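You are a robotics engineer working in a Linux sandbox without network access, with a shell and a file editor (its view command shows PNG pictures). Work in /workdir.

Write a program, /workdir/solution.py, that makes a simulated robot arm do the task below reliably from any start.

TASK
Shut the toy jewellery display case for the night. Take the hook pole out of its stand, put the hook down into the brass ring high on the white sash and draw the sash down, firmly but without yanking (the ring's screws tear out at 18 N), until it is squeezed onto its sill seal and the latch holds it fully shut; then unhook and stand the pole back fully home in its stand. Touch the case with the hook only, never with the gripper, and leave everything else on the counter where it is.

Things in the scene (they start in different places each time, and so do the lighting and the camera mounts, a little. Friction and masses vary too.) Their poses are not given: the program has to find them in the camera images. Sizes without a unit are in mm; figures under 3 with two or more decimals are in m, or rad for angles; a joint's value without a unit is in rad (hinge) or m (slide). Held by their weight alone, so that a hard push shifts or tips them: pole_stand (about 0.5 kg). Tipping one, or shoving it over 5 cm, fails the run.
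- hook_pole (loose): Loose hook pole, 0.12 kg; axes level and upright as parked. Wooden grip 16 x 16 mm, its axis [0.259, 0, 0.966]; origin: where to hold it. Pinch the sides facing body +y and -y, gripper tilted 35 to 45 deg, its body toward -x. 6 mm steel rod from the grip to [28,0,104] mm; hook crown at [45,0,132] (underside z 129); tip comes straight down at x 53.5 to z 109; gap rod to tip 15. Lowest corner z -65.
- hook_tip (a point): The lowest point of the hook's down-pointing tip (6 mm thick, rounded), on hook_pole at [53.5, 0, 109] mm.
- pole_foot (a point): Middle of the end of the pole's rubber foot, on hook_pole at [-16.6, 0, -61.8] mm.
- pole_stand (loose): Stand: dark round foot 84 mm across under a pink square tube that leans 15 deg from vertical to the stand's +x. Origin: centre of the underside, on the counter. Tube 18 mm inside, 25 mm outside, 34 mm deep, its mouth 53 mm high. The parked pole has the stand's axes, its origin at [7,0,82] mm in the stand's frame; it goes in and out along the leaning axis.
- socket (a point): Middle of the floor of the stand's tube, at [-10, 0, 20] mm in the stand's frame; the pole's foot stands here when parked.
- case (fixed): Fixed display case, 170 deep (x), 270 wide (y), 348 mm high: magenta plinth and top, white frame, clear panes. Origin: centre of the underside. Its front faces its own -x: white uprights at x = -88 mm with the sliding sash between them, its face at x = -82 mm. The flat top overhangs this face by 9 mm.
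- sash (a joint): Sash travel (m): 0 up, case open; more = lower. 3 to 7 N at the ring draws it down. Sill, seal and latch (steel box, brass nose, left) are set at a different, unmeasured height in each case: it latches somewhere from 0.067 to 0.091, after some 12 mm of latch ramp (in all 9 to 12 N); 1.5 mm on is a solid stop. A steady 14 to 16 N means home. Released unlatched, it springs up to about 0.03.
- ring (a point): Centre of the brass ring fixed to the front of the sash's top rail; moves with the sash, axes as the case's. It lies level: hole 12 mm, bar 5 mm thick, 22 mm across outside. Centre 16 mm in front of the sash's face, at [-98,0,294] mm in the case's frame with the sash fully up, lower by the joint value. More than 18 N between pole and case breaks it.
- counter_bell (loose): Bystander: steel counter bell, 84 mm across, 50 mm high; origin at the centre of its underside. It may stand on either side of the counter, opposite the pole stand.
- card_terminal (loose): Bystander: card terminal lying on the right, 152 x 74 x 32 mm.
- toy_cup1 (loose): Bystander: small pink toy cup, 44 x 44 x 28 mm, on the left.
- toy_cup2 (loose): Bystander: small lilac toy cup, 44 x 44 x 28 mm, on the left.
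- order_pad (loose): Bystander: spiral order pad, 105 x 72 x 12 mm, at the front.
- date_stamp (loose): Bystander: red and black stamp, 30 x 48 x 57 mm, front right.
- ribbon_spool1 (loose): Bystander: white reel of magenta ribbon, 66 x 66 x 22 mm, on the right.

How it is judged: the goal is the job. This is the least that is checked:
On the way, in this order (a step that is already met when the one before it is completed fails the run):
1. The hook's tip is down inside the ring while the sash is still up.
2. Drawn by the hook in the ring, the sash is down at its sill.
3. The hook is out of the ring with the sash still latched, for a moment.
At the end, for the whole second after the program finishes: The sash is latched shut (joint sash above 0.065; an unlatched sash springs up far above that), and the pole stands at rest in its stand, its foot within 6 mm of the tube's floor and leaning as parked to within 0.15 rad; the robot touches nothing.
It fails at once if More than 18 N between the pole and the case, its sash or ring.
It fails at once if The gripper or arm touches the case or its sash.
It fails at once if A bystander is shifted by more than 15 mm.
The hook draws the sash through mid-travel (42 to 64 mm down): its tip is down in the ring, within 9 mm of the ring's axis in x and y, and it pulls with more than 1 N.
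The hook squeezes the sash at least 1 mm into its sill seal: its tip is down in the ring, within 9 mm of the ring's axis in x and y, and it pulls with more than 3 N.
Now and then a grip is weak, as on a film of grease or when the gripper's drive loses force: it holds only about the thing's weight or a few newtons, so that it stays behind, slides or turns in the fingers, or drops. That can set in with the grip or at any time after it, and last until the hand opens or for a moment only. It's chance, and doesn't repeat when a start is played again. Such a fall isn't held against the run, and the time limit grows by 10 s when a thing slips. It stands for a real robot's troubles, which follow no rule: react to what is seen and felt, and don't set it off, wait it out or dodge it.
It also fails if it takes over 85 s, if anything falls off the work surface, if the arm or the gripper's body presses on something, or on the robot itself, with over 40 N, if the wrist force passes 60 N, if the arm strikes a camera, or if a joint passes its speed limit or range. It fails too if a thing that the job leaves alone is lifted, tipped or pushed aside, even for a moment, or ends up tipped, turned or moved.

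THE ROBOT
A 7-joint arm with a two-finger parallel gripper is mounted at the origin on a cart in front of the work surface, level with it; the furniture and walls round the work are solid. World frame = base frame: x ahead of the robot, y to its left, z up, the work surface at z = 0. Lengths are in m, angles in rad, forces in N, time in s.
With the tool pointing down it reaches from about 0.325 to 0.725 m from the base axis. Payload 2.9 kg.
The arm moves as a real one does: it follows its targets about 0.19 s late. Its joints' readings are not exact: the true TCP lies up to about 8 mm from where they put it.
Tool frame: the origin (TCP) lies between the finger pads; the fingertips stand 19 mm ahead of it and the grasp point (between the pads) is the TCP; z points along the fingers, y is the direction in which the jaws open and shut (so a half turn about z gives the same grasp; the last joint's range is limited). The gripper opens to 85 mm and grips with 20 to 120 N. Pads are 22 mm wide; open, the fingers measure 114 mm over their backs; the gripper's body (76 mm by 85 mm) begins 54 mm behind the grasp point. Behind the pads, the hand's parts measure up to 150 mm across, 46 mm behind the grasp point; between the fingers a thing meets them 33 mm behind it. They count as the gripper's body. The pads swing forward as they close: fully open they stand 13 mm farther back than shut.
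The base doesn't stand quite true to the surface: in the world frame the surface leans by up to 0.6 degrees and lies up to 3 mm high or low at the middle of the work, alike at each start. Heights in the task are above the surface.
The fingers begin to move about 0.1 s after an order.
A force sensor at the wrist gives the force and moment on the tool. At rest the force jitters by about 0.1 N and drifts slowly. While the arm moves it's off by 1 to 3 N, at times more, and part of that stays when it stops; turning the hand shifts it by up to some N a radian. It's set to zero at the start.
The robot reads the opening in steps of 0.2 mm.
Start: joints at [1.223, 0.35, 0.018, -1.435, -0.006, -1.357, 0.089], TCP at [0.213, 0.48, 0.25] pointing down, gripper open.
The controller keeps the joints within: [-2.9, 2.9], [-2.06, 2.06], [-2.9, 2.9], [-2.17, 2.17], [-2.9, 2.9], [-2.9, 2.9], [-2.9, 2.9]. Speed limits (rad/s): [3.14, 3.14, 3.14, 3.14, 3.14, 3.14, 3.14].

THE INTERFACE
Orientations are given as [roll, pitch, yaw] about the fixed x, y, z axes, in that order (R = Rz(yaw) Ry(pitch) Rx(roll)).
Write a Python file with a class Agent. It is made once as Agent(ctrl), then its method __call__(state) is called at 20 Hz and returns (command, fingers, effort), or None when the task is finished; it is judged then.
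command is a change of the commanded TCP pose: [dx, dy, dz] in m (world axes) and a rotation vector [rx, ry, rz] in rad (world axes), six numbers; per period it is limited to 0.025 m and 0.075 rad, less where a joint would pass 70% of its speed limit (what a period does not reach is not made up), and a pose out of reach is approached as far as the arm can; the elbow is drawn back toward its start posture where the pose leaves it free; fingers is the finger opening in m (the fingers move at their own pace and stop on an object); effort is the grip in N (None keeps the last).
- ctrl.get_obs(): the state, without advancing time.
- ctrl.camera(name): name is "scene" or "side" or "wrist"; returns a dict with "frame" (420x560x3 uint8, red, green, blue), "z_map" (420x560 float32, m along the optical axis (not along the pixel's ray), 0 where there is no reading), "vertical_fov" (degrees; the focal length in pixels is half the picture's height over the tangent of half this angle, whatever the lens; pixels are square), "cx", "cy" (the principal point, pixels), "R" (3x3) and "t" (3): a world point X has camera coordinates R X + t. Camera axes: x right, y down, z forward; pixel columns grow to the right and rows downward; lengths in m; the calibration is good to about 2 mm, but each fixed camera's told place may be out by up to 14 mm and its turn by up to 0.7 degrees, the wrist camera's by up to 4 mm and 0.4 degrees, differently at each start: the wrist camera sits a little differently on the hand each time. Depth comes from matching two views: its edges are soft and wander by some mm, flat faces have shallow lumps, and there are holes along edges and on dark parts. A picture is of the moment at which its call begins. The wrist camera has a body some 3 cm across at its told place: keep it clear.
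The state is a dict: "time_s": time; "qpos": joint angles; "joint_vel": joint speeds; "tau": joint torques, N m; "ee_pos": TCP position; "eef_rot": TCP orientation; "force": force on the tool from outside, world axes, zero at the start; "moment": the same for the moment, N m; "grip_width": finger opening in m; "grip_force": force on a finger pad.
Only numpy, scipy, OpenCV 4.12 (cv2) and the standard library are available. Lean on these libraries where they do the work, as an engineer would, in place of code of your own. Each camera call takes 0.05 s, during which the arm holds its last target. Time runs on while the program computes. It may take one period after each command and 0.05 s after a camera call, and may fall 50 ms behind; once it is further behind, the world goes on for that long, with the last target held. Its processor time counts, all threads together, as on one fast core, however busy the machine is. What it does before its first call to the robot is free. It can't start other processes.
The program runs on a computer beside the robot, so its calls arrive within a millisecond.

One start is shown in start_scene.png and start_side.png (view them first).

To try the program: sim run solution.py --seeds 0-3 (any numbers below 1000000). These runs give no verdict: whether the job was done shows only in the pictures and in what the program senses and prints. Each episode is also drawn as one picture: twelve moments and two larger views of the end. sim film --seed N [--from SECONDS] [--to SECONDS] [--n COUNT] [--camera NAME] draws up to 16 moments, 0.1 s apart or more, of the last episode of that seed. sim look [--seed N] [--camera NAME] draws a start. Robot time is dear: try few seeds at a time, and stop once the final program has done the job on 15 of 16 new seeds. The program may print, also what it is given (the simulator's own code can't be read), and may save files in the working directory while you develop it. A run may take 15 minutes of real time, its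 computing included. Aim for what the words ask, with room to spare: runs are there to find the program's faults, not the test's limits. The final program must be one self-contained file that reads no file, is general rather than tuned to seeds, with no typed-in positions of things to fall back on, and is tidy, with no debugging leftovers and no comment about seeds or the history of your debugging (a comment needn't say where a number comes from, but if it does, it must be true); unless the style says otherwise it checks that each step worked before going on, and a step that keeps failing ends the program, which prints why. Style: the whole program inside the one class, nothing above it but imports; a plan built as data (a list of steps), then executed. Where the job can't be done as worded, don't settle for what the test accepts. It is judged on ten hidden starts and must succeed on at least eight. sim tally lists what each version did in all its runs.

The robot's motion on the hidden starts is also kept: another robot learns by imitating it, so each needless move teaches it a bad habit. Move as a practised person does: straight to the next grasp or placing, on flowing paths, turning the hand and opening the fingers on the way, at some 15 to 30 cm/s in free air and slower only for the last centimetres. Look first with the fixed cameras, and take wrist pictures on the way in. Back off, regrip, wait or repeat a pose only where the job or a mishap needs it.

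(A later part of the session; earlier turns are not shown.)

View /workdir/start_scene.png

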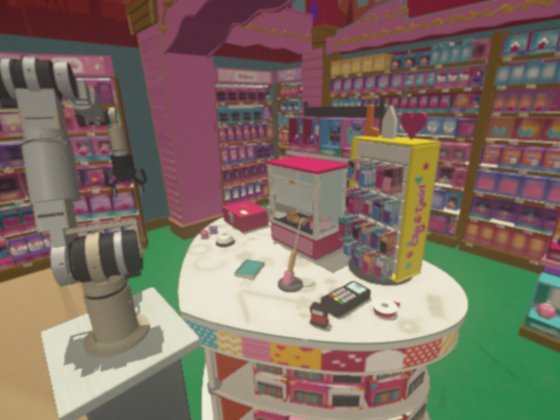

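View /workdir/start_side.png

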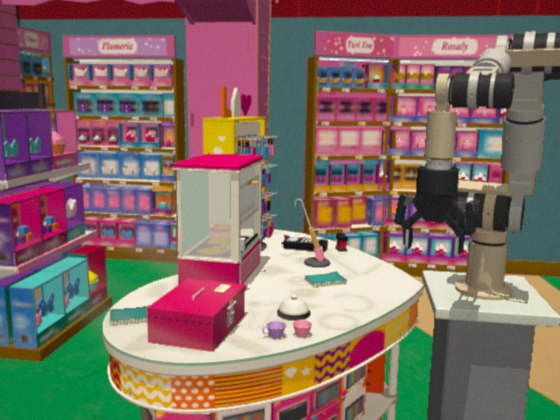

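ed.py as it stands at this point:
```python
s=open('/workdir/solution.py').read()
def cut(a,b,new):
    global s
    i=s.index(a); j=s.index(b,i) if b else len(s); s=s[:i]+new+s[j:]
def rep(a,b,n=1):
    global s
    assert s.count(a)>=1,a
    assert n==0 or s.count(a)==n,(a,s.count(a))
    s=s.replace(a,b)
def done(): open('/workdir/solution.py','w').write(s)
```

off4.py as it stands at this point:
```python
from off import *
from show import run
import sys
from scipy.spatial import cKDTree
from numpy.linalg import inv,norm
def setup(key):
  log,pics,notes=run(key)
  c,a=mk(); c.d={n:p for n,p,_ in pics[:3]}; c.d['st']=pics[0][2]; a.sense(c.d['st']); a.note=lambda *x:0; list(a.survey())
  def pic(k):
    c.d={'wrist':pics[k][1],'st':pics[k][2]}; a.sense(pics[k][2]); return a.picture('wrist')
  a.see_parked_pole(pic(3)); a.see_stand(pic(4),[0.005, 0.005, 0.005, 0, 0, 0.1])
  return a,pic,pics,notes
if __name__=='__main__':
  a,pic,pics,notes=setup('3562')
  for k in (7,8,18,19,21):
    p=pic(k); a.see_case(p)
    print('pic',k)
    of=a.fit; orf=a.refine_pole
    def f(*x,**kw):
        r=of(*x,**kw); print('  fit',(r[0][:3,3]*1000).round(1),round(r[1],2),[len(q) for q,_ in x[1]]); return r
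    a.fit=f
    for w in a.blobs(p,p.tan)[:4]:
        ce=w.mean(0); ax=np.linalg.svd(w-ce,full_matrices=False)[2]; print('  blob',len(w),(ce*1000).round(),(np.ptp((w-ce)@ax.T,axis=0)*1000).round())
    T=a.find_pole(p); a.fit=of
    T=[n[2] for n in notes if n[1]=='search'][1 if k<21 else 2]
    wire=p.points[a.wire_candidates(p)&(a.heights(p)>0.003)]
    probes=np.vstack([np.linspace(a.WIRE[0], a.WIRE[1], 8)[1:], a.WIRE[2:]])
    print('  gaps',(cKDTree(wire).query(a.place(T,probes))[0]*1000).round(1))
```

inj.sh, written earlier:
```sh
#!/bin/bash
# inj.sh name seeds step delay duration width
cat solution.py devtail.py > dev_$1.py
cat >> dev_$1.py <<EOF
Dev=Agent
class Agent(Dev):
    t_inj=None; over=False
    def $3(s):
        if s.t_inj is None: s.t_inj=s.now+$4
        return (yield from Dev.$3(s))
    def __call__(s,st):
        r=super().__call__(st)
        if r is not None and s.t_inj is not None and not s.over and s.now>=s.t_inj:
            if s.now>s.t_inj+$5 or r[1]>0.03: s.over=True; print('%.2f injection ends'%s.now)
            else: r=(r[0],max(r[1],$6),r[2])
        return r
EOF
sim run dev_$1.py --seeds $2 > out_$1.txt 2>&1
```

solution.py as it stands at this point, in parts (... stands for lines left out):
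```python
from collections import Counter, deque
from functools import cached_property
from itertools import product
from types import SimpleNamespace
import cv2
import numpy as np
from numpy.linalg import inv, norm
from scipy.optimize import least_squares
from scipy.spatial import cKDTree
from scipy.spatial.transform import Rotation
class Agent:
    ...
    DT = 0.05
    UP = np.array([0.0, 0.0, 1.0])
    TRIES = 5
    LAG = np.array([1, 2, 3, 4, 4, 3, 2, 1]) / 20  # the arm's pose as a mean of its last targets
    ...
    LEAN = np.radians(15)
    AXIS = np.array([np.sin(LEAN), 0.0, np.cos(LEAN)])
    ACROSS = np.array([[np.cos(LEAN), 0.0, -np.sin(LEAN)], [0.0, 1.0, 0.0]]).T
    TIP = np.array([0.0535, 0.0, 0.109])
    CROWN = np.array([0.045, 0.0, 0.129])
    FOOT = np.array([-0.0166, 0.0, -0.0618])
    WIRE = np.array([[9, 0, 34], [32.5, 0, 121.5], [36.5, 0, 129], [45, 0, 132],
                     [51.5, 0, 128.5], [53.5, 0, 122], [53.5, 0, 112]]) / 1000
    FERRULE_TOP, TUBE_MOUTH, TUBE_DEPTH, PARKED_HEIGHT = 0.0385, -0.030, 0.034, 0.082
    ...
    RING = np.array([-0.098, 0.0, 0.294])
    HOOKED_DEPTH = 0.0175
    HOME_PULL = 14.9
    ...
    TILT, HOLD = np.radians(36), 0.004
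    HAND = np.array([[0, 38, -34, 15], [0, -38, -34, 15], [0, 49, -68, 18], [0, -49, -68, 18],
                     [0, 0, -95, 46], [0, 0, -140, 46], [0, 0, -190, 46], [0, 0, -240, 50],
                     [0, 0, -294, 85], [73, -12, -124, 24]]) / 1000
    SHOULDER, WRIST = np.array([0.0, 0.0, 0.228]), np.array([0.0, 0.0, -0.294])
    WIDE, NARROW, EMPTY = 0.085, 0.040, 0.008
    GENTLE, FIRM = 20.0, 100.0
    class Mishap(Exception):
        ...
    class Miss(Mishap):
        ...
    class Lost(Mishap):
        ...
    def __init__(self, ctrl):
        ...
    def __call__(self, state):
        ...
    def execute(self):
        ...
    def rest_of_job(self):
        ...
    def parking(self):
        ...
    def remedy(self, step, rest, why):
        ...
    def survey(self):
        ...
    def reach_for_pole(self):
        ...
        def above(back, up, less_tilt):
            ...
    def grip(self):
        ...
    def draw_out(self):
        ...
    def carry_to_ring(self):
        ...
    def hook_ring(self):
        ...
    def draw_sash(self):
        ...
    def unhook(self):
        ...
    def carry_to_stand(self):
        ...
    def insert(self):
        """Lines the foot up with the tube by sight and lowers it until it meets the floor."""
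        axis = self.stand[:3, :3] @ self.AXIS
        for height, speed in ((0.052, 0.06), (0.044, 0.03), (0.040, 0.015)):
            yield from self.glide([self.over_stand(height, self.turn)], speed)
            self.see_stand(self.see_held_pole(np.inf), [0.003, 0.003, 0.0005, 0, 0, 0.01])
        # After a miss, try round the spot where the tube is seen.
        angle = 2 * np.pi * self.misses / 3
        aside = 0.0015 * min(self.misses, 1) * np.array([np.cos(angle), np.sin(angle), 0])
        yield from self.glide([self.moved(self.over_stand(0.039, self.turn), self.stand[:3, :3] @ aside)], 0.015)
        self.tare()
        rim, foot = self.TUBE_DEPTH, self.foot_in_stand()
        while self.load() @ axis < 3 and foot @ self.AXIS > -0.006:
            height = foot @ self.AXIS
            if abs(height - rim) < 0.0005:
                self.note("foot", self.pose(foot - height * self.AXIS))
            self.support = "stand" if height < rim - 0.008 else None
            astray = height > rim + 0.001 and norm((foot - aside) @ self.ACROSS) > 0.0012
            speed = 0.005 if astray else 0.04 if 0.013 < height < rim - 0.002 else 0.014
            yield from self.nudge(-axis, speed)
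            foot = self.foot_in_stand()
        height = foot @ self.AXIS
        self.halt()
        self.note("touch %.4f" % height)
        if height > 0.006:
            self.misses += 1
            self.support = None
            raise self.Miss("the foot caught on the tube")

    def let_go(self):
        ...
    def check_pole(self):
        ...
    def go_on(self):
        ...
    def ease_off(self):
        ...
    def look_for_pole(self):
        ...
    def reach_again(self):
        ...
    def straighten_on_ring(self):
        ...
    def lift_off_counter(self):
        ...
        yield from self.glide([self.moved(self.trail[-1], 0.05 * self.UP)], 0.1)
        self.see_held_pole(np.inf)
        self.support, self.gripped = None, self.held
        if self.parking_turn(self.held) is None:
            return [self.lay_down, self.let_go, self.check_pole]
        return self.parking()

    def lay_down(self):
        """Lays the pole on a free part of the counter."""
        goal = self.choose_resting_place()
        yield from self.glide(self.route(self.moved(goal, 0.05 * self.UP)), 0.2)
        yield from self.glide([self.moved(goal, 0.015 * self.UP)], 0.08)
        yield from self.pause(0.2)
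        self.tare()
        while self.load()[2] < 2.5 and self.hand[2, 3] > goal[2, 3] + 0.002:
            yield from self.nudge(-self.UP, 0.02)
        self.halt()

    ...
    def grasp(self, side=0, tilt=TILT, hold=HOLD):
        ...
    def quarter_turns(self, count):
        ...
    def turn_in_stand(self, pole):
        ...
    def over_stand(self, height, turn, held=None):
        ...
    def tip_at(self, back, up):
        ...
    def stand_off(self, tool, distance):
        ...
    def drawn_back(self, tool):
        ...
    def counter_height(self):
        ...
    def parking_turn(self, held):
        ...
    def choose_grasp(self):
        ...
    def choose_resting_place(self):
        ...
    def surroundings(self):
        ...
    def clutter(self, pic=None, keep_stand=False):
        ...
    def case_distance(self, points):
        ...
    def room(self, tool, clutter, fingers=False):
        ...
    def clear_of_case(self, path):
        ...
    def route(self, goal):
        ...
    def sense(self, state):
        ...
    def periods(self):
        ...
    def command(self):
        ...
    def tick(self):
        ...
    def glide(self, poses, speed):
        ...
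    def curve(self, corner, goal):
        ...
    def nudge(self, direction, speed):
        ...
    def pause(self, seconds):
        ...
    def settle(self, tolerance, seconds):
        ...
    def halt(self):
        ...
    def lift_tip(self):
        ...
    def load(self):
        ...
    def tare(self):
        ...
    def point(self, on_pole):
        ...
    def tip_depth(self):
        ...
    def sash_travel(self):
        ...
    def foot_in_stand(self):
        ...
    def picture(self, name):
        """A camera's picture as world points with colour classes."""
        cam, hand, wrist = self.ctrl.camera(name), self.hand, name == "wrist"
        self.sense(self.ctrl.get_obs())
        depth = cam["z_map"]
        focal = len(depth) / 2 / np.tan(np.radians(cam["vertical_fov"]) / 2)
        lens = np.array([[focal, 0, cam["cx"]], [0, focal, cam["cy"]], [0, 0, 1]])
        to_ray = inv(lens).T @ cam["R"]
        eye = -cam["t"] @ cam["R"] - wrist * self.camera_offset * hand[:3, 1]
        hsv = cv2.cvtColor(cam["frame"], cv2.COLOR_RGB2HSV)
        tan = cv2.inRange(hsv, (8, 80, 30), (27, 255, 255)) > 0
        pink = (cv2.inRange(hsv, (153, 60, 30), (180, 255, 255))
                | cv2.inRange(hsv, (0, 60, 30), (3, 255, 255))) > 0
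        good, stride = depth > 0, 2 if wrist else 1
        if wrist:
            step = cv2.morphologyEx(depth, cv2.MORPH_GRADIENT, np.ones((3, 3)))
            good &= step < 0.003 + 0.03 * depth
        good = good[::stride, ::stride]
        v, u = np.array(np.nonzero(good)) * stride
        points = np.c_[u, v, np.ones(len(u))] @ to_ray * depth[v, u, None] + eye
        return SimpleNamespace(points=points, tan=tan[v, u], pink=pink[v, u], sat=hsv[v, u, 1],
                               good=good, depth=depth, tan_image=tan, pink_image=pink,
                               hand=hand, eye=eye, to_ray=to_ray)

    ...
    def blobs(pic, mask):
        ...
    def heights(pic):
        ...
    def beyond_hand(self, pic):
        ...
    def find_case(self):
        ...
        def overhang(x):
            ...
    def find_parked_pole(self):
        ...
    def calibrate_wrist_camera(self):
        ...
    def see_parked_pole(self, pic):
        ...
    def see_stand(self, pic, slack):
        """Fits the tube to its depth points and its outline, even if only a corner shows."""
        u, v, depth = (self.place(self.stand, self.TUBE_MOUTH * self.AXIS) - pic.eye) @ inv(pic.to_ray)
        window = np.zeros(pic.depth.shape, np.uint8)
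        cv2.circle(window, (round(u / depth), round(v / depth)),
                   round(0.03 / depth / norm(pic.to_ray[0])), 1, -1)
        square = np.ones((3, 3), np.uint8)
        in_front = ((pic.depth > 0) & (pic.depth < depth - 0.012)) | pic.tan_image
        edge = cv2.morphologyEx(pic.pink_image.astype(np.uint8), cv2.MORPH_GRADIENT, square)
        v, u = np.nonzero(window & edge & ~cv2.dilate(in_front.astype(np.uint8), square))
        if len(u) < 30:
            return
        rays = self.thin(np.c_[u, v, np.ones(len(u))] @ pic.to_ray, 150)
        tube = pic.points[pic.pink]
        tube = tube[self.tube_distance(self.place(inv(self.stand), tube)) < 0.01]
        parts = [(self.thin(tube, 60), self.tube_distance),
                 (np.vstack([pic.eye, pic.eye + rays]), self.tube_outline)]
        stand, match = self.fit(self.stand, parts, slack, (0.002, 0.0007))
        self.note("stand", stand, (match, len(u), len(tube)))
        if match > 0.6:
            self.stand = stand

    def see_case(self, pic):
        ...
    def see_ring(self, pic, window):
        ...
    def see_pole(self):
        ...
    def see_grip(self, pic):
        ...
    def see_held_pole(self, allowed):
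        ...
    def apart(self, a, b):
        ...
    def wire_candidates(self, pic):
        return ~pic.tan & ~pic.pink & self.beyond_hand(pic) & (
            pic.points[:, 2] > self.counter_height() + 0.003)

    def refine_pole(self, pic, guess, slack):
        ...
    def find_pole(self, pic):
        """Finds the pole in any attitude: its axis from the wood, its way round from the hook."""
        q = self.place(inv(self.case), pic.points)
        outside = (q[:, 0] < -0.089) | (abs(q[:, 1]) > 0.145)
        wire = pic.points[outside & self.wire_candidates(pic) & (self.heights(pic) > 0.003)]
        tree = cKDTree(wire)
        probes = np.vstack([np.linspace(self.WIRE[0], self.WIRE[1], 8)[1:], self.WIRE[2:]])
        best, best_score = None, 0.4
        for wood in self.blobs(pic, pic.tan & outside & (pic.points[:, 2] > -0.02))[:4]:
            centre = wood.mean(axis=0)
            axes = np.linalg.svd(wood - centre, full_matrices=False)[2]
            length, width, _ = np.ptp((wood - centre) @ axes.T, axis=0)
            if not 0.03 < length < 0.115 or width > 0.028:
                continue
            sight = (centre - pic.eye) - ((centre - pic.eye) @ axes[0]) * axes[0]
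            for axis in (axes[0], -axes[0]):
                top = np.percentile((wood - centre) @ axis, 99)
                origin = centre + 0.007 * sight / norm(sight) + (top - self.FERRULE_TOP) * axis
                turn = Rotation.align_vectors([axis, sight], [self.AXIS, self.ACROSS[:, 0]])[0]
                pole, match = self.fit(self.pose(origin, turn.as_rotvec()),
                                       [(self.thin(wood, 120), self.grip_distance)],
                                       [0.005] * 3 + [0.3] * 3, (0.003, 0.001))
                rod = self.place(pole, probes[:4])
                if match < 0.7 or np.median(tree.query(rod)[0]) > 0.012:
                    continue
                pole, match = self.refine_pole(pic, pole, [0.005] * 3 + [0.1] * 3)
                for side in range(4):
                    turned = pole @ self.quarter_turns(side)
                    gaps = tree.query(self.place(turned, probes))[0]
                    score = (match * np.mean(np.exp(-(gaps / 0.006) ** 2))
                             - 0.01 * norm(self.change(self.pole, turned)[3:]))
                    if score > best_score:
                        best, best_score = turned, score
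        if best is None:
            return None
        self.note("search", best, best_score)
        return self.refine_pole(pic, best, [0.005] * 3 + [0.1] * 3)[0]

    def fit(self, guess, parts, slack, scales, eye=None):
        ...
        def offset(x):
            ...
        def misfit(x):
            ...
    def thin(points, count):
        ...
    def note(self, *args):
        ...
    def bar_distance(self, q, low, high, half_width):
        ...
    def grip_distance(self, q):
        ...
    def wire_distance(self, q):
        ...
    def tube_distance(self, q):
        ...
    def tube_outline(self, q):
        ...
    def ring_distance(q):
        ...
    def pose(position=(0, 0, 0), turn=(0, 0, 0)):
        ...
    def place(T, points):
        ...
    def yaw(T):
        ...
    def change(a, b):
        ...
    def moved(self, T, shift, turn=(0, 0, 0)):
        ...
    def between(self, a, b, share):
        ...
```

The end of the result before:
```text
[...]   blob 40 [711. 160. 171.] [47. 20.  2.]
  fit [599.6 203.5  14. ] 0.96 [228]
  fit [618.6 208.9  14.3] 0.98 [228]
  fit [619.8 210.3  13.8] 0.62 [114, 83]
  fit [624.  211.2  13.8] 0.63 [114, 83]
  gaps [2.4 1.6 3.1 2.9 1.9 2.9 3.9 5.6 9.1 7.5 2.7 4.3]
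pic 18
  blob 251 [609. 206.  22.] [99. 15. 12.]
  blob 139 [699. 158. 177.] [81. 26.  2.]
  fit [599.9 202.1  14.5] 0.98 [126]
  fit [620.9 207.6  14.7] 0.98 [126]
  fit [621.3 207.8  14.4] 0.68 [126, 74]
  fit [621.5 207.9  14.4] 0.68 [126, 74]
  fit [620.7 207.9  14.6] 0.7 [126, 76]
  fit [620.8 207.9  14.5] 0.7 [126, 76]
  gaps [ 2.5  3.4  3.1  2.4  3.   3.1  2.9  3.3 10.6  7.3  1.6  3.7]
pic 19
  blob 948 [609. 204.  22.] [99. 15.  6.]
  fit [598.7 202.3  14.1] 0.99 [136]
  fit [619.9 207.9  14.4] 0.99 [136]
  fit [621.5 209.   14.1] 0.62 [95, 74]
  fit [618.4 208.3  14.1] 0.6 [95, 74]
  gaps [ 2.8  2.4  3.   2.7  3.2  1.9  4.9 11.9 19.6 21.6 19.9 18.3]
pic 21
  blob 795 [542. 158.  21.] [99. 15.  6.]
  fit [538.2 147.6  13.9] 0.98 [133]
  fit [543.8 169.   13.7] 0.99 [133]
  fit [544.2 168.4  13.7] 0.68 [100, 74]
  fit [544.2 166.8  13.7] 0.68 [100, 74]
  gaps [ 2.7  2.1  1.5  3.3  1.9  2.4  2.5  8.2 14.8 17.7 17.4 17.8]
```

```bash
cd /workdir && python3 - <<'EOF'
import pickle,glob,numpy as np
np.set_printoptions(linewidth=200,suppress=True)
for f in sorted(glob.glob('data/run_*.pkl')):
    try: log,n,notes=pickle.load(open(f,'rb'))
    except Exception as e: print(f,e); continue
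    print(f)
    for n in notes:
        if n[1]=='stand' and np.ndim(n[3]): print('   ',round(n[0],2),(n[2][:3,3]*1000).round(1),np.round(n[3],2),n[4])
EOF
```

```text
data/run_124f76.pkl
    2.05 [470.3 272.8  87. ] [  0.92 410.   129.  ] 4
    5.61 [470.9 273.2  87.7] [  0.91 324.   153.  ] 7
    52.88 [477.5 267.5  84.9] [  0.95 244.    86.  ] 37
    53.33 [477.6 267.2  84.6] [  0.97 208.    64.  ] 38
    53.63 [477.7 267.2  84.5] [  1. 157.  65.] 39
    54.53 [476.8 267.1  84.4] [  0.99 106.    43.  ] 40
    54.83 [475.4 267.   84.4] [  0.99 114.    39.  ] 41
    55.18 [475.3 267.1  84.4] [  0.99 105.    29.  ] 42
data/run_204608.pkl
    2.1 [506.5 252.5  87.2] [  0.84 515.   126.  ] 4
    5.71 [506.6 253.9  87.3] [  0.88 548.   142.  ] 7
    19.21 [507.9 255.1  87.2] [ 1. 47.  8.] 23
    19.51 [507.7 255.2  87.3] [  0.99 128.    35.  ] 24
    19.81 [508.  255.1  87.1] [  0.98 141.    53.  ] 25
data/run_30f65e.pkl
    3.79 [ 508.6 -187.    84.7] [  0.99 294.   149.  ] 4
    41.15 [ 511.6 -189.4   84.7] [ 0.79 60.   12.  ] 27
    41.45 [ 510.8 -193.9   84.7] [ 0.85 63.   11.  ] 28
    41.9 [ 510.  -195.6   84.7] [ 0.79 57.   10.  ] 29
    44.8 [ 508.8 -195.5   84.7] [ 0.92 31.    6.  ] 33
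    46.75 [ 508.4 -196.3   84.7] [ 0.94 30.    3.  ] 37
data/run_356266.pkl
    2.17 [468.9 269.4  84.2] [  0.87 511.   111.  ] 4
    48.4 [467.7 268.7  84.3] [  0.99 111.    18.  ] 28
    48.7 [467.5 268.7  84.3] [  0.94 138.    33.  ] 29
    49.0 [467.4 268.7  84.3] [  0.89 146.    40.  ] 30
    56.48 [470.8 266.4  84.7] [  0.9 470.  147. ] 32
    70.03 [471.4 268.8  84.6] [ 0.98 49.    5.  ] 46
    70.33 [467.7 269.9  84.3] [  0.88 171.    27.  ] 47
    70.78 [467.3 269.9  84.2] [  0.89 126.    35.  ] 48
    72.33 [466.7 269.7  84.3] [ 0.99 96.   38.  ] 49
    72.62 [467.5 269.5  84.1] [  0.99 116.    35.  ] 50
    72.92 [467.3 269.7  83.7] [  0.93 161.    54.  ] 51
data/run_39984d.pkl
    3.52 [ 486.1 -157.2   91.9] [  0.95 286.   149.  ] 4
    27.1 [ 486.5 -157.7   91.3] [  0.97 146.    42.  ] 23
    27.4 [ 486.6 -157.7   91. ] [  0.97 149.    41.  ] 24
    27.7 [ 486.9 -157.8   90.6] [  0.97 160.    52.  ] 25
data/run_6286c6.pkl
    3.71 [ 486.  -183.8   89.6] [  0.97 283.   146.  ] 4
    17.81 [ 486.8 -184.1   87.4] [  0.97 172.    62.  ] 20
    18.17 [ 486.7 -184.3   87.4] [  0.99 181.    74.  ] 21
    18.47 [ 486.9 -184.4   87.3] [  1. 191.  99.] 22
data/run_7f129f.pkl
    3.61 [ 503.9 -166.4   85.3] [  0.98 297.   149.  ] 4
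    17.36 [ 505.4 -166.9   83.6] [  1. 167.  38.] 12
    17.71 [ 505.2 -166.9   83.5] [  0.97 145.    43.  ] 13
    18.01 [ 505.2 -167.1   83.6] [  0.98 133.    37.  ] 14
    24.07 [ 503.3 -163.7   85.2] [  0.98 294.   156.  ] 16
    38.18 [ 504.4 -164.    85.1] [ 0.99 94.   35.  ] 30
    38.48 [ 504.6 -164.    84.8] [  0.98 147.    48.  ] 31
    38.78 [ 504.6 -164.    84.8] [  0.98 178.    83.  ] 32
data/run_cf4a5a.pkl
    3.65 [ 499.7 -201.4   84.9] [  0.97 292.   152.  ] 4
    23.6 [ 500.5 -200.3   84.7] [  1. 136.  37.] 24
    23.9 [ 500.5 -200.5   84.8] [  0.99 150.    49.  ] 25
    24.2 [ 500.4 -200.6   84.6] [  1. 159.  75.] 26
data/run_f31b26.pkl
    3.66 [ 475.5 -183.1   88. ] [  0.95 301.   160.  ] 4
    24.34 [ 475.6 -180.8   88.4] [ 0.95 63.   13.  ] 23
    24.64 [ 474.6 -180.8   88.4] [  1. 114.  28.] 24
    24.94 [ 475.2 -181.    88.6] [  0.97 167.    56.  ] 25
```

```bash
cd /workdir && cat > e4.py <<'EOF'
from ed import *
rep('''        axis = self.stand[:3, :3] @ self.AXIS
        for height, speed in''','''        axis = self.stand[:3, :3] @ self.AXIS
        if self.turn or self.misses > 1:
            yield from self.look_at_tube()
        for height, speed in''')
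rep('''        rim, foot = self.TUBE_DEPTH, self.foot_in_stand()
''','''        rim, foot, patience = self.TUBE_DEPTH, self.foot_in_stand(), self.now + 1.5
''')
rep('''            astray = height > rim + 0.001 and norm((foot - aside) @ self.ACROSS) > 0.0012
            speed = 0.005 if astray else 0.04 if 0.013 < height < rim - 0.002 else 0.014
''','''            speed = 0.04 if 0.013 < height < rim - 0.002 else 0.014
            astray = norm((foot - aside) @ self.ACROSS) > 0.0012
            if astray and height > rim + 0.001 and self.now < patience:
                speed = min(speed, 2 * (height - rim - 0.003))
''')
rep('''    def lay_down(self):''','''    def look_at_tube(self):
        """Holds the pole back and to one side, so that neither it nor the fingers hide the tube."""
        over = self.over_stand(0.06, self.turn)
        side = over[:3, 1] * -np.sign(over[0, 1])
        back = np.cross(over[:3, 1], self.UP)
        yield from self.glide(self.route(self.moved(over, 0.03 * side + 0.06 * back)), 0.12)
        yield from self.pause(0.3)
        self.see_stand(self.see_held_pole(np.inf), [0.005, 0.005, 0.001, 0, 0, 0.02])
        yield from self.glide([self.over_stand(0.06, self.turn)], 0.1)

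    def lay_down(self):''')
rep("        if len(u) < 30:\n            return\n","        if len(u) < 90:\n            return\n")
rep('''        return SimpleNamespace(points=points, tan=tan[v, u], pink=pink[v, u], sat=hsv[v, u, 1],
                               good=good, depth=depth, tan_image=tan, pink_image=pink,
                               hand=hand, eye=eye, to_ray=to_ray)''','''        return SimpleNamespace(points=points, tan=tan[v, u], pink=pink[v, u], sat=hsv[v, u, 1],
                               counter=np.zeros(len(u), bool), good=good, depth=depth,
                               tan_image=tan, pink_image=pink, hand=hand, eye=eye, to_ray=to_ray)''')
rep('''        return ~pic.tan & ~pic.pink & self.beyond_hand(pic) & (
            pic.points[:, 2] > self.counter_height() + 0.003)
''','''        raised = pic.points[:, 2] > self.counter_height() + 0.003
        return raised & ~pic.tan & ~pic.pink & ~pic.counter & self.beyond_hand(pic)
''')
rep('''        wire = pic.points[outside & self.wire_candidates(pic) & (self.heights(pic) > 0.003)]
        tree = cKDTree(wire)
''','''        pic.counter = self.heights(pic) < 0.004
        tree = cKDTree(pic.points[outside & self.wire_candidates(pic)])
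''')
done()
EOF
python3 e4.py; cat > off5.py <<'EOF'
from off4 import *
for key,ks in (('3562',(7,8,9,10,18,19,21,24,25,31,52)),('30f6',(17,18,19,21,23,24)),('124f',(6,23,24,27,31,34,43)),('f31b',(12,13,26))):
  a,pic,pics,notes=setup(key); print(key)
  def note(name,T=None,share=0):
      if name=='search': print('    score %.2f'%share,end='')
  for k in ks:
    p=pic(k); a.note=note; a.see_case(p); t=time.process_time(); T=a.find_pole(p)
    print('  pic',k,None if T is None else ((T[:3,3]*1000).round(1),np.degrees(Ro.from_matrix(T[:3,:3]).as_euler('xyz')).round()),'%.2f'%(time.process_time()-t))
  a.held=np.linalg.inv(a.grasp()); over=a.over_stand(.06,0); print('back',np.cross(over[:3,1],a.UP))
EOF
python3 off5.py
```

```text
3562
    score 0.54  pic 7 (array([619.8, 208.7,  13.5]), array([-178.,  -75.,   14.])) 0.14
    score 0.59  pic 8 (array([619.8, 208.8,  14. ]), array([-172.,  -76.,    8.])) 0.11
  pic 9 None 0.09
  pic 10 None 0.07
    score 0.61  pic 18 (array([620.7, 207.7,  14.6]), array([-174.,  -76.,   10.])) 0.09
    score 0.44  pic 19 (array([620.2, 208. ,  14.3]), array([-6., 74.,  9.])) 0.08
    score 0.48  pic 21 (array([544.4, 168.7,  13.7]), array([-90.,   0.,   1.])) 0.07
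    score 0.68  pic 24 (array([544.6, 171. ,  13.8]), array([178., -75.,  78.])) 0.08
    score 0.58  pic 25 (array([543.6, 171.6,  11.6]), array([177., -76.,  79.])) 0.09
    score 0.75  pic 31 (array([473.1, 267.8,  85.8]), array([ 20., -14.,  72.])) 0.09
    score 0.81  pic 52 (array([471.6, 269.4,  85. ]), array([  1.,   5., -11.])) 0.09
back [-0.9696694   0.24442023  0.        ]
30f6
    score 0.52  pic 17 (array([632.6, -80.9,  17.4]), array([85., -5., 26.])) 0.08
    score 0.61  pic 18 (array([636.4, -86.9,  16.2]), array([-164.,  -81.,  -64.])) 0.20
    score 0.63  pic 19 (array([637.8, -85.7,  16.4]), array([174., -81., -44.])) 0.11
    score 0.57  pic 21 (array([637.1, -87. ,  16.1]), array([170., -81., -39.])) 0.13
    score 0.53  pic 23 (array([550.1, -51.1,  14.5]), array([86., -6., -1.])) 0.09
    score 0.45  pic 24 (array([550.2, -52.2,  15.7]), array([  9.,  69., -68.])) 0.08
back [-0.99999682  0.00252371  0.        ]
124f
    score 0.69  pic 6 (array([477.2, 271.9,  85.6]), array([ -0.,   5., -10.])) 0.13
    score 0.69  pic 23 (array([609.7, 246.5,   9.7]), array([-90.,  -0., -70.])) 0.13
  pic 24 None 0.11
  pic 27 None 0.08
  pic 31 None 0.06
    score 0.60  pic 34 (array([531. ,  13.2,  13.8]), array([ -90.,   -0., -166.])) 0.11
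    score 0.82  pic 43 (array([480.1, 267.2,  86.4]), array([ -1.,   4., -11.])) 0.09
back [-0.99075915  0.13563297  0.        ]
f31b
    score 0.64  pic 12 (array([600.2,  18.1, 137.1]), array([ -1., -20.,  13.])) 0.14
    score 0.71  pic 13 (array([601.7,  16.2, 137.6]), array([ -2., -20.,  15.])) 0.11
    score 0.79  pic 26 (array([ 479.8, -180.4,   90.4]), array([2., 4., 5.])) 0.21
back [-0.99988885 -0.0149095   0.        ]
```

```bash
cd /workdir && cat > e5.py <<'EOF'
from ed import *
rep("best, best_score = None, 0.4","best, best_score = None, 0.33")
rep("- 0.01 * norm(self.change(self.pole, turned)[3:]))","- 0.03 * norm(self.change(self.pole, turned)[3:]))")
done()
EOF
python3 e5.py; (./inj.sh d 4 carry_to_stand 0.3 99 0.0165 &  ./inj.sh e 1 carry_to_ring 0.5 99 0.0161 & wait); cut -c1-160 out_d.txt; cut -c1-160 out_e.txt
```

```text
seed 4: stopped at 50.04 s: the arm or the gripper's body pressed on something with over 40 N (arm wrist1 on case_c10) (50.04 s, 2.06 s of it while the program 
  peaks (forces smoothed over 0.04 s; joint_speed as a share of its limit): {'wrist_N': 13.08, 'joint_speed': 0.65}
  printed:
    0.69 case [737.5  47.5   0. ] [ 0.   0.  -8.2] 0 pic 2 cpu 11
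    0.69 pole [ 504.5 -194.4   82. ] [0. 0. 0.] 0 pic 2 cpu 11
    3.74 rough [ 514.  -186.8   86.9] [0.  4.2 0.5] 0.99 pic 3 cpu 75
    4.14 parked [ 514.1 -187.3   86.8] [-0.2  4.1  0.2] 0.97 pic 4 cpu 67
    5.84 held [-0.7 -0.3  1.1] [-0.6  0.4 -0.1] [0.99 1.43 1.  ] pic 5 cpu 39
    7.19 ring [652.9  61.5 277.1] [ 0.   0.  -8.2] [  1. 159.] pic 7 cpu 190
    7.78 ring [653.3  60.7 276.7] [ 0.   0.  -8.2] [  1. 217.] pic 8 cpu 70
    9.22 tip [0.4 1.6 0.5] [ 0.1 -0.2  0.1] 0 pic 9 cpu 89
    9.93 bearing 0.0155
    13.88 home 0.0692 pull 14.2
    15.88 search [558.3 -22.1  80. ] [ 2.5  8.9 -7.6] 0.67 pic 16 cpu 99
    15.9 s, carry_to_stand: the pole has dropped out of the hand
    15.88 injection ends
    16.99 case [751.7  46.5   0. ] [ 0.   0.  -6.8] 0.94 pic 17 cpu 15
    16.99 search [623.  -98.8  17.8] [ -6.   69.1 -66.3] 0.57 pic 17 cpu 99
    16.99 found on counter [623.1 -98.8  17.8] [ -6.   69.1 -66.3] 0 pic 17 cpu 127
    16.99 foot [ 99.8 143.2 -11.6] [0. 0. 0.] 0 pic 17 cpu 127
    19.75 search [ 621.  -100.7   15.9] [-13.2  68.8 -73.8] 0.5 pic 18 cpu 67
    21.65 held [53.4  1.1 -6.8] [-0.8 69.3 -0.9] [0.98 1.52 1.  ] pic 19 cpu 23
    25.84 case [749.2  46.8   0. ] [ 0.   0.  -6.9] 0.81 pic 20 cpu 19
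    25.84 search [555.5 -57.4  14.7] [ -7.2  69.5 -83. ] 0.53 pic 20 cpu 79
    25.84 found on counter [555.4 -57.4  14.7] [ -8.6  69.4 -84.4] 0 pic 20 cpu 99
    25.84 foot [ 48.4 191.3 -14.2] [0. 0. 0.] 0 pic 20 cpu 99
    29.30 search [553.2 -59.4  15.6] [  5.6  68.9 -69.7] 0.49 pic 21 cpu 79
    31.52 held [  6.8   0.5 -12.3] [ 0.2 -0.  -0.7] [0.98 2.39 1.  ] pic 22 cpu 35
    36.38 touch 0.0368
    36.4 s, insert: the foot caught on the tube
    37.83 foot [-0.7  1.6  0.2] [0. 0. 0.] 0 pic 29 cpu 76
    38.02 touch 0.0320
    38.0 s, insert: the foot caught on the tube
    38.98 stand [ 514.9 -185.3   82.3] [ 0.   0.  -0.2] [  0.73 385.   114.  ] pic 30 cpu 67
    40.48 stand [ 515.4 -186.9   82.3] [ 0.   0.  -0.3] [ 0.67 92.   42.  ] pic 33 cpu 47
    41.23 touch 0.0348
    41.2 s, insert: the foot caught on the tube
    44.27 foot [ 1.6  0.8 -0.4] [0. 0. 0.] 0 pic 37 cpu 84
    44.33 foot [ 1.6  0.8 -0.4] [0. 0. 0.] 0 pic 37 cpu 86
    45.48 touch 0.0025
    46.52 case [751.3  46.5   0. ] [ 0.   0.  -6.9] 0.93 pic 38 cpu 19
    46.52 search [ 582.1 -185.9   27.8] [ 2.  73.   0.9] 0.44 pic 38 cpu 183
    46.52 found on counter [ 581.4 -185.9   27.7] [ 2.1 72.9  1. ] 0 pic 38 cpu 199
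    46.52 foot [18.7  2.1  5. ] [0. 0. 0.] 0 pic 38 cpu 199
seed 4 drawn, picture: /workdir/pics/film_42_4.png
1 run
seed 1: stopped at 10.82 s: the arm or the gripper's body pressed on something with over 40 N (arm wrist1 on hook_spinner_c5) (10.82 s, 1.02 s of it while the p
  peaks (forces smoothed over 0.04 s; joint_speed as a share of its limit): {'wrist_N': 5.88, 'joint_speed': 0.44}
  printed:
    0.58 case [719.2  85.6   0. ] [0.  0.  8.2] 0 pic 2 cpu 10
    0.58 pole [ 485.9 -195.8   82. ] [0. 0. 0.] 0 pic 2 cpu 10
    3.63 rough [ 492.3 -184.    88.7] [0.  3.9 1.9] 0.98 pic 3 cpu 71
    4.03 parked [ 492.7 -182.3   89.3] [0.8 3.9 1.2] 0.98 pic 4 cpu 163
    5.78 held [-0.4 -1.2  0.9] [-0.8  0.3  1.4] [1.   2.59 1.  ] pic 5 cpu 111
    7.12 search [572.8 -74.9  80.2] [  5.8 -23.9  70.2] 0.69 pic 7 cpu 111
    7.1 s, carry_to_ring: the pole has dropped out of the hand
    7.12 injection ends
    7.75 case [726.2  86.6   0. ] [0.  0.  7.9] 0.99 pic 8 cpu 31
    7.75 search [ 539.  -161.6   13.5] [ -92.6  -10.1 -140.2] 0.59 pic 8 cpu 167
    7.75 found on counter [ 540.9 -165.7   13.6] [ -92.6   -9.5 -140.3] 0 pic 8 cpu 215
    7.75 foot [ 46.9  75.7 -13. ] [0. 0. 0.] 0 pic 8 cpu 215
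seed 1 drawn, picture: /workdir/pics/film_41_1.png
1 run
```

View /workdir/pics/film_41_1.png

```bash
cd /workdir && sim film --seed 4 --from 35 --to 50 --n 16 --camera wrist; cat kin.py | head -40
```

View /workdir/pics/film_42_4.png

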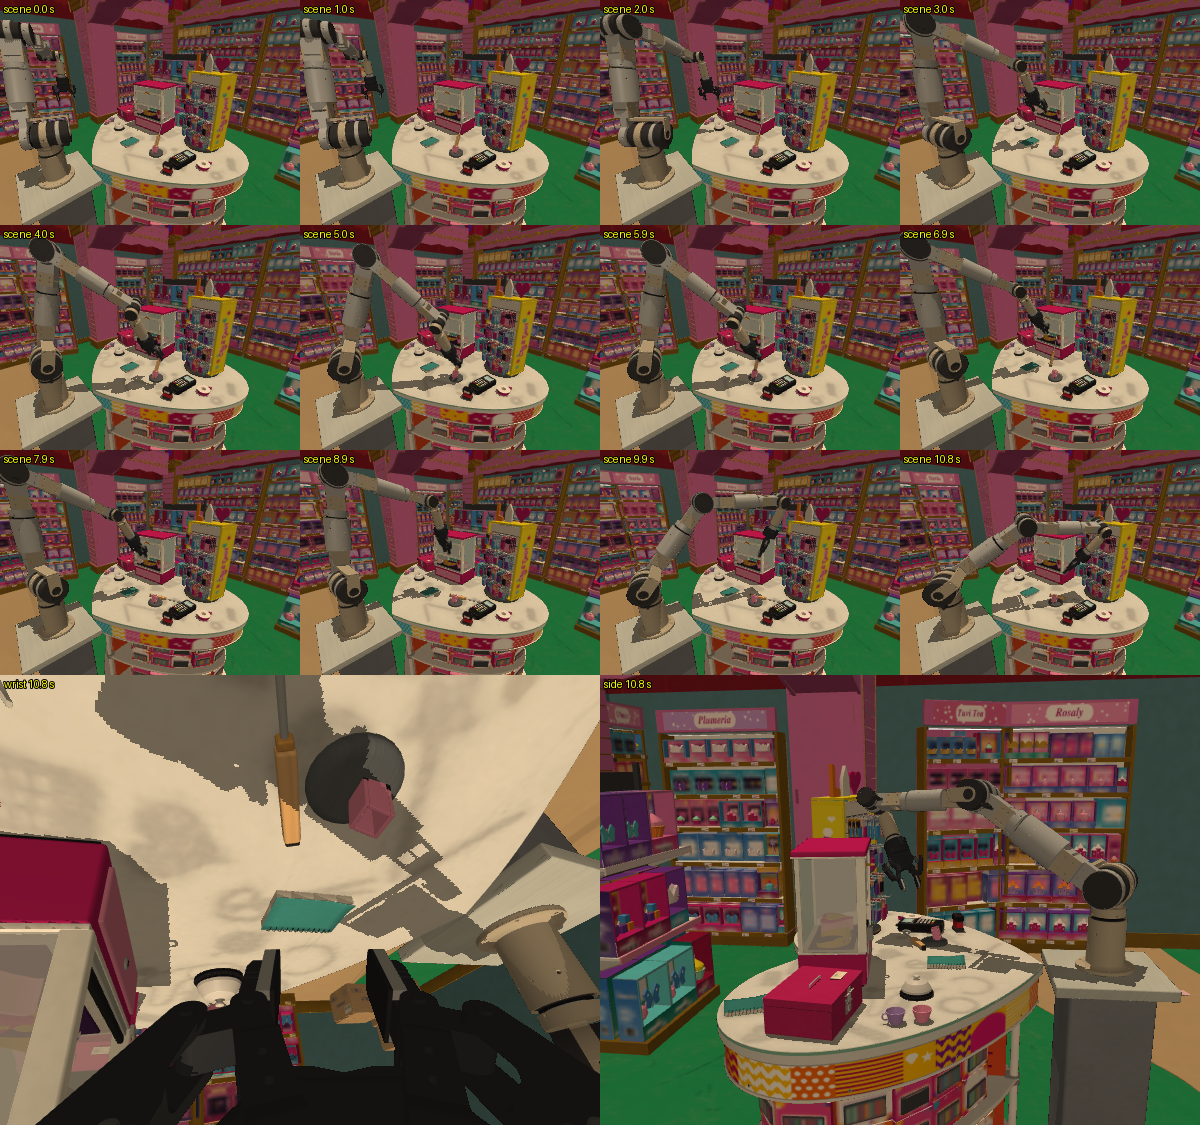

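```text
picture: /workdir/pics/part_2_4.png
from util import *
from scipy.spatial.transform import Rotation as Ro
from scipy.optimize import least_squares
def fk(q,L,sg=(1,-1,1)):
    R=np.eye(3);p=np.zeros(3)
    ax=['z','y','z','y','z','y','z']; s=[1,1,1,-1,1,-1,1]
    off=[(0,0,L[0]),(L[4],L[8],0),(0,0,L[1]),(L[5],L[9],0),(0,0,L[2]),(L[6],L[10],0),(L[7],L[11],L[3])]
    for a,si,qi,o in zip(ax,s,q,off):
        p=p+R@o if False else p
        R=R@Ro.from_euler(a,si*qi).as_matrix(); p=p+R@np.array(o)
    return p,R
if __name__=='__main__':
  log,pics=pickle.load(open('data/ex0.pkl','rb'))
  S=[l[0] for l in log[::5]]
  r=least_squares(lambda L:np.concatenate([fk(s['qpos'],L)[0]-s['ee_pos'] for s in S]),[.3,.4,.4,.3]+[0]*8)
  print(r.x.round(4),np.abs(r.fun).max())
  for s in S[::12]: print((fk(s['qpos'],r.x)[1].T@Ro.from_euler('xyz',s['eef_rot']).as_matrix()).round(3).ravel())
  for k in range(40,125,2):
    s,p,R=log[k]; print(round(s['time_s'],2),(p*1000).round(1),((s['ee_pos']-p)*1000).round(1),((Ro.from_euler('xyz',s['eef_rot'])*Ro.from_matrix(R).inv()).as_rotvec()*1000).round(1),s['force'].round(1),s['moment'].round(2))
```

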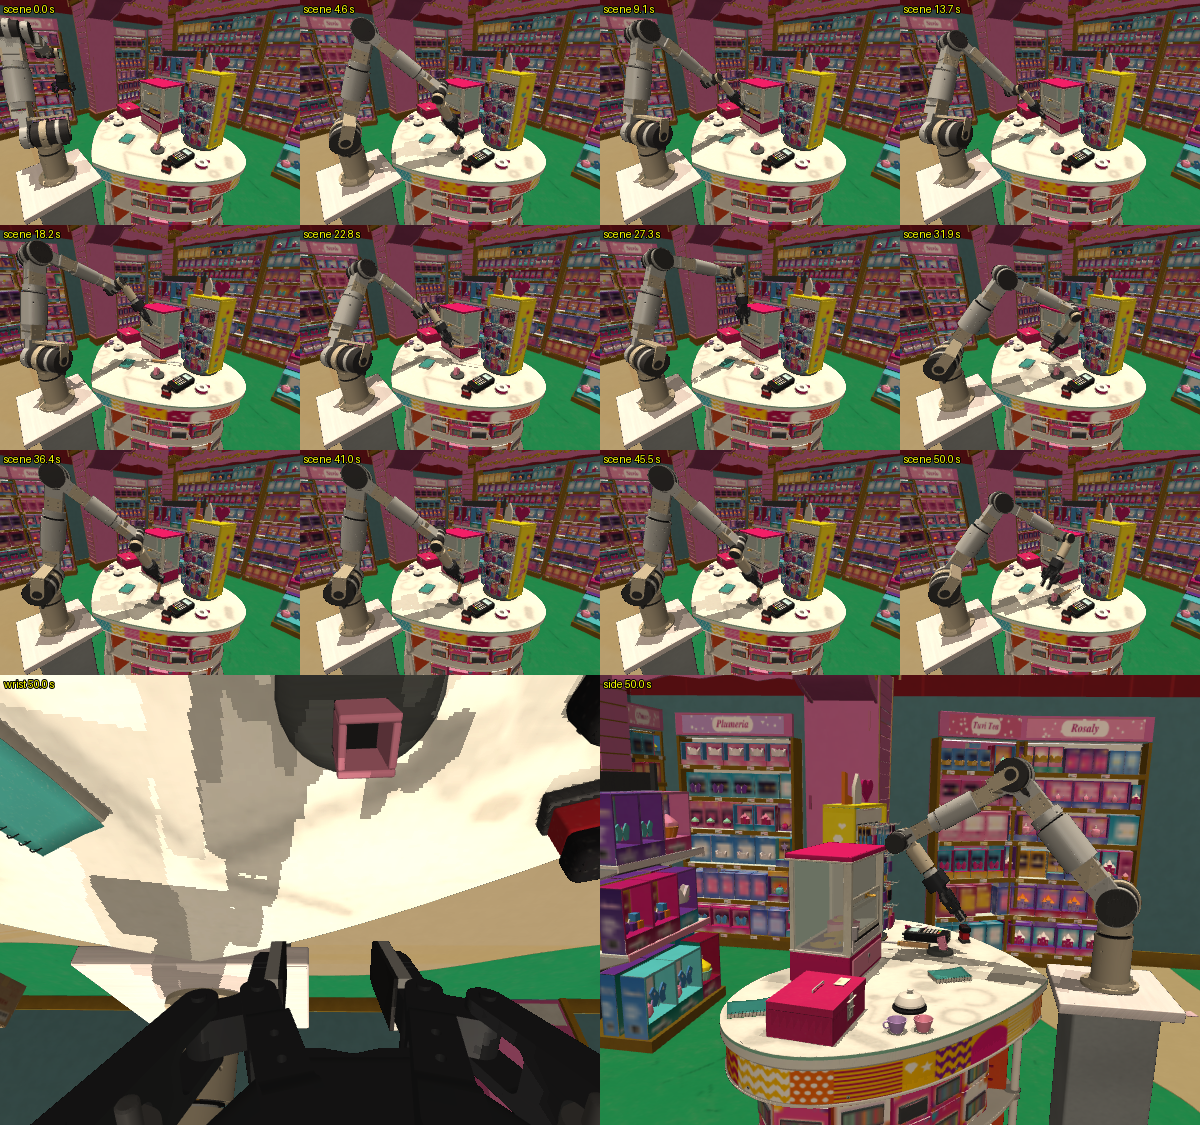

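View /workdir/pics/part_2_4.png

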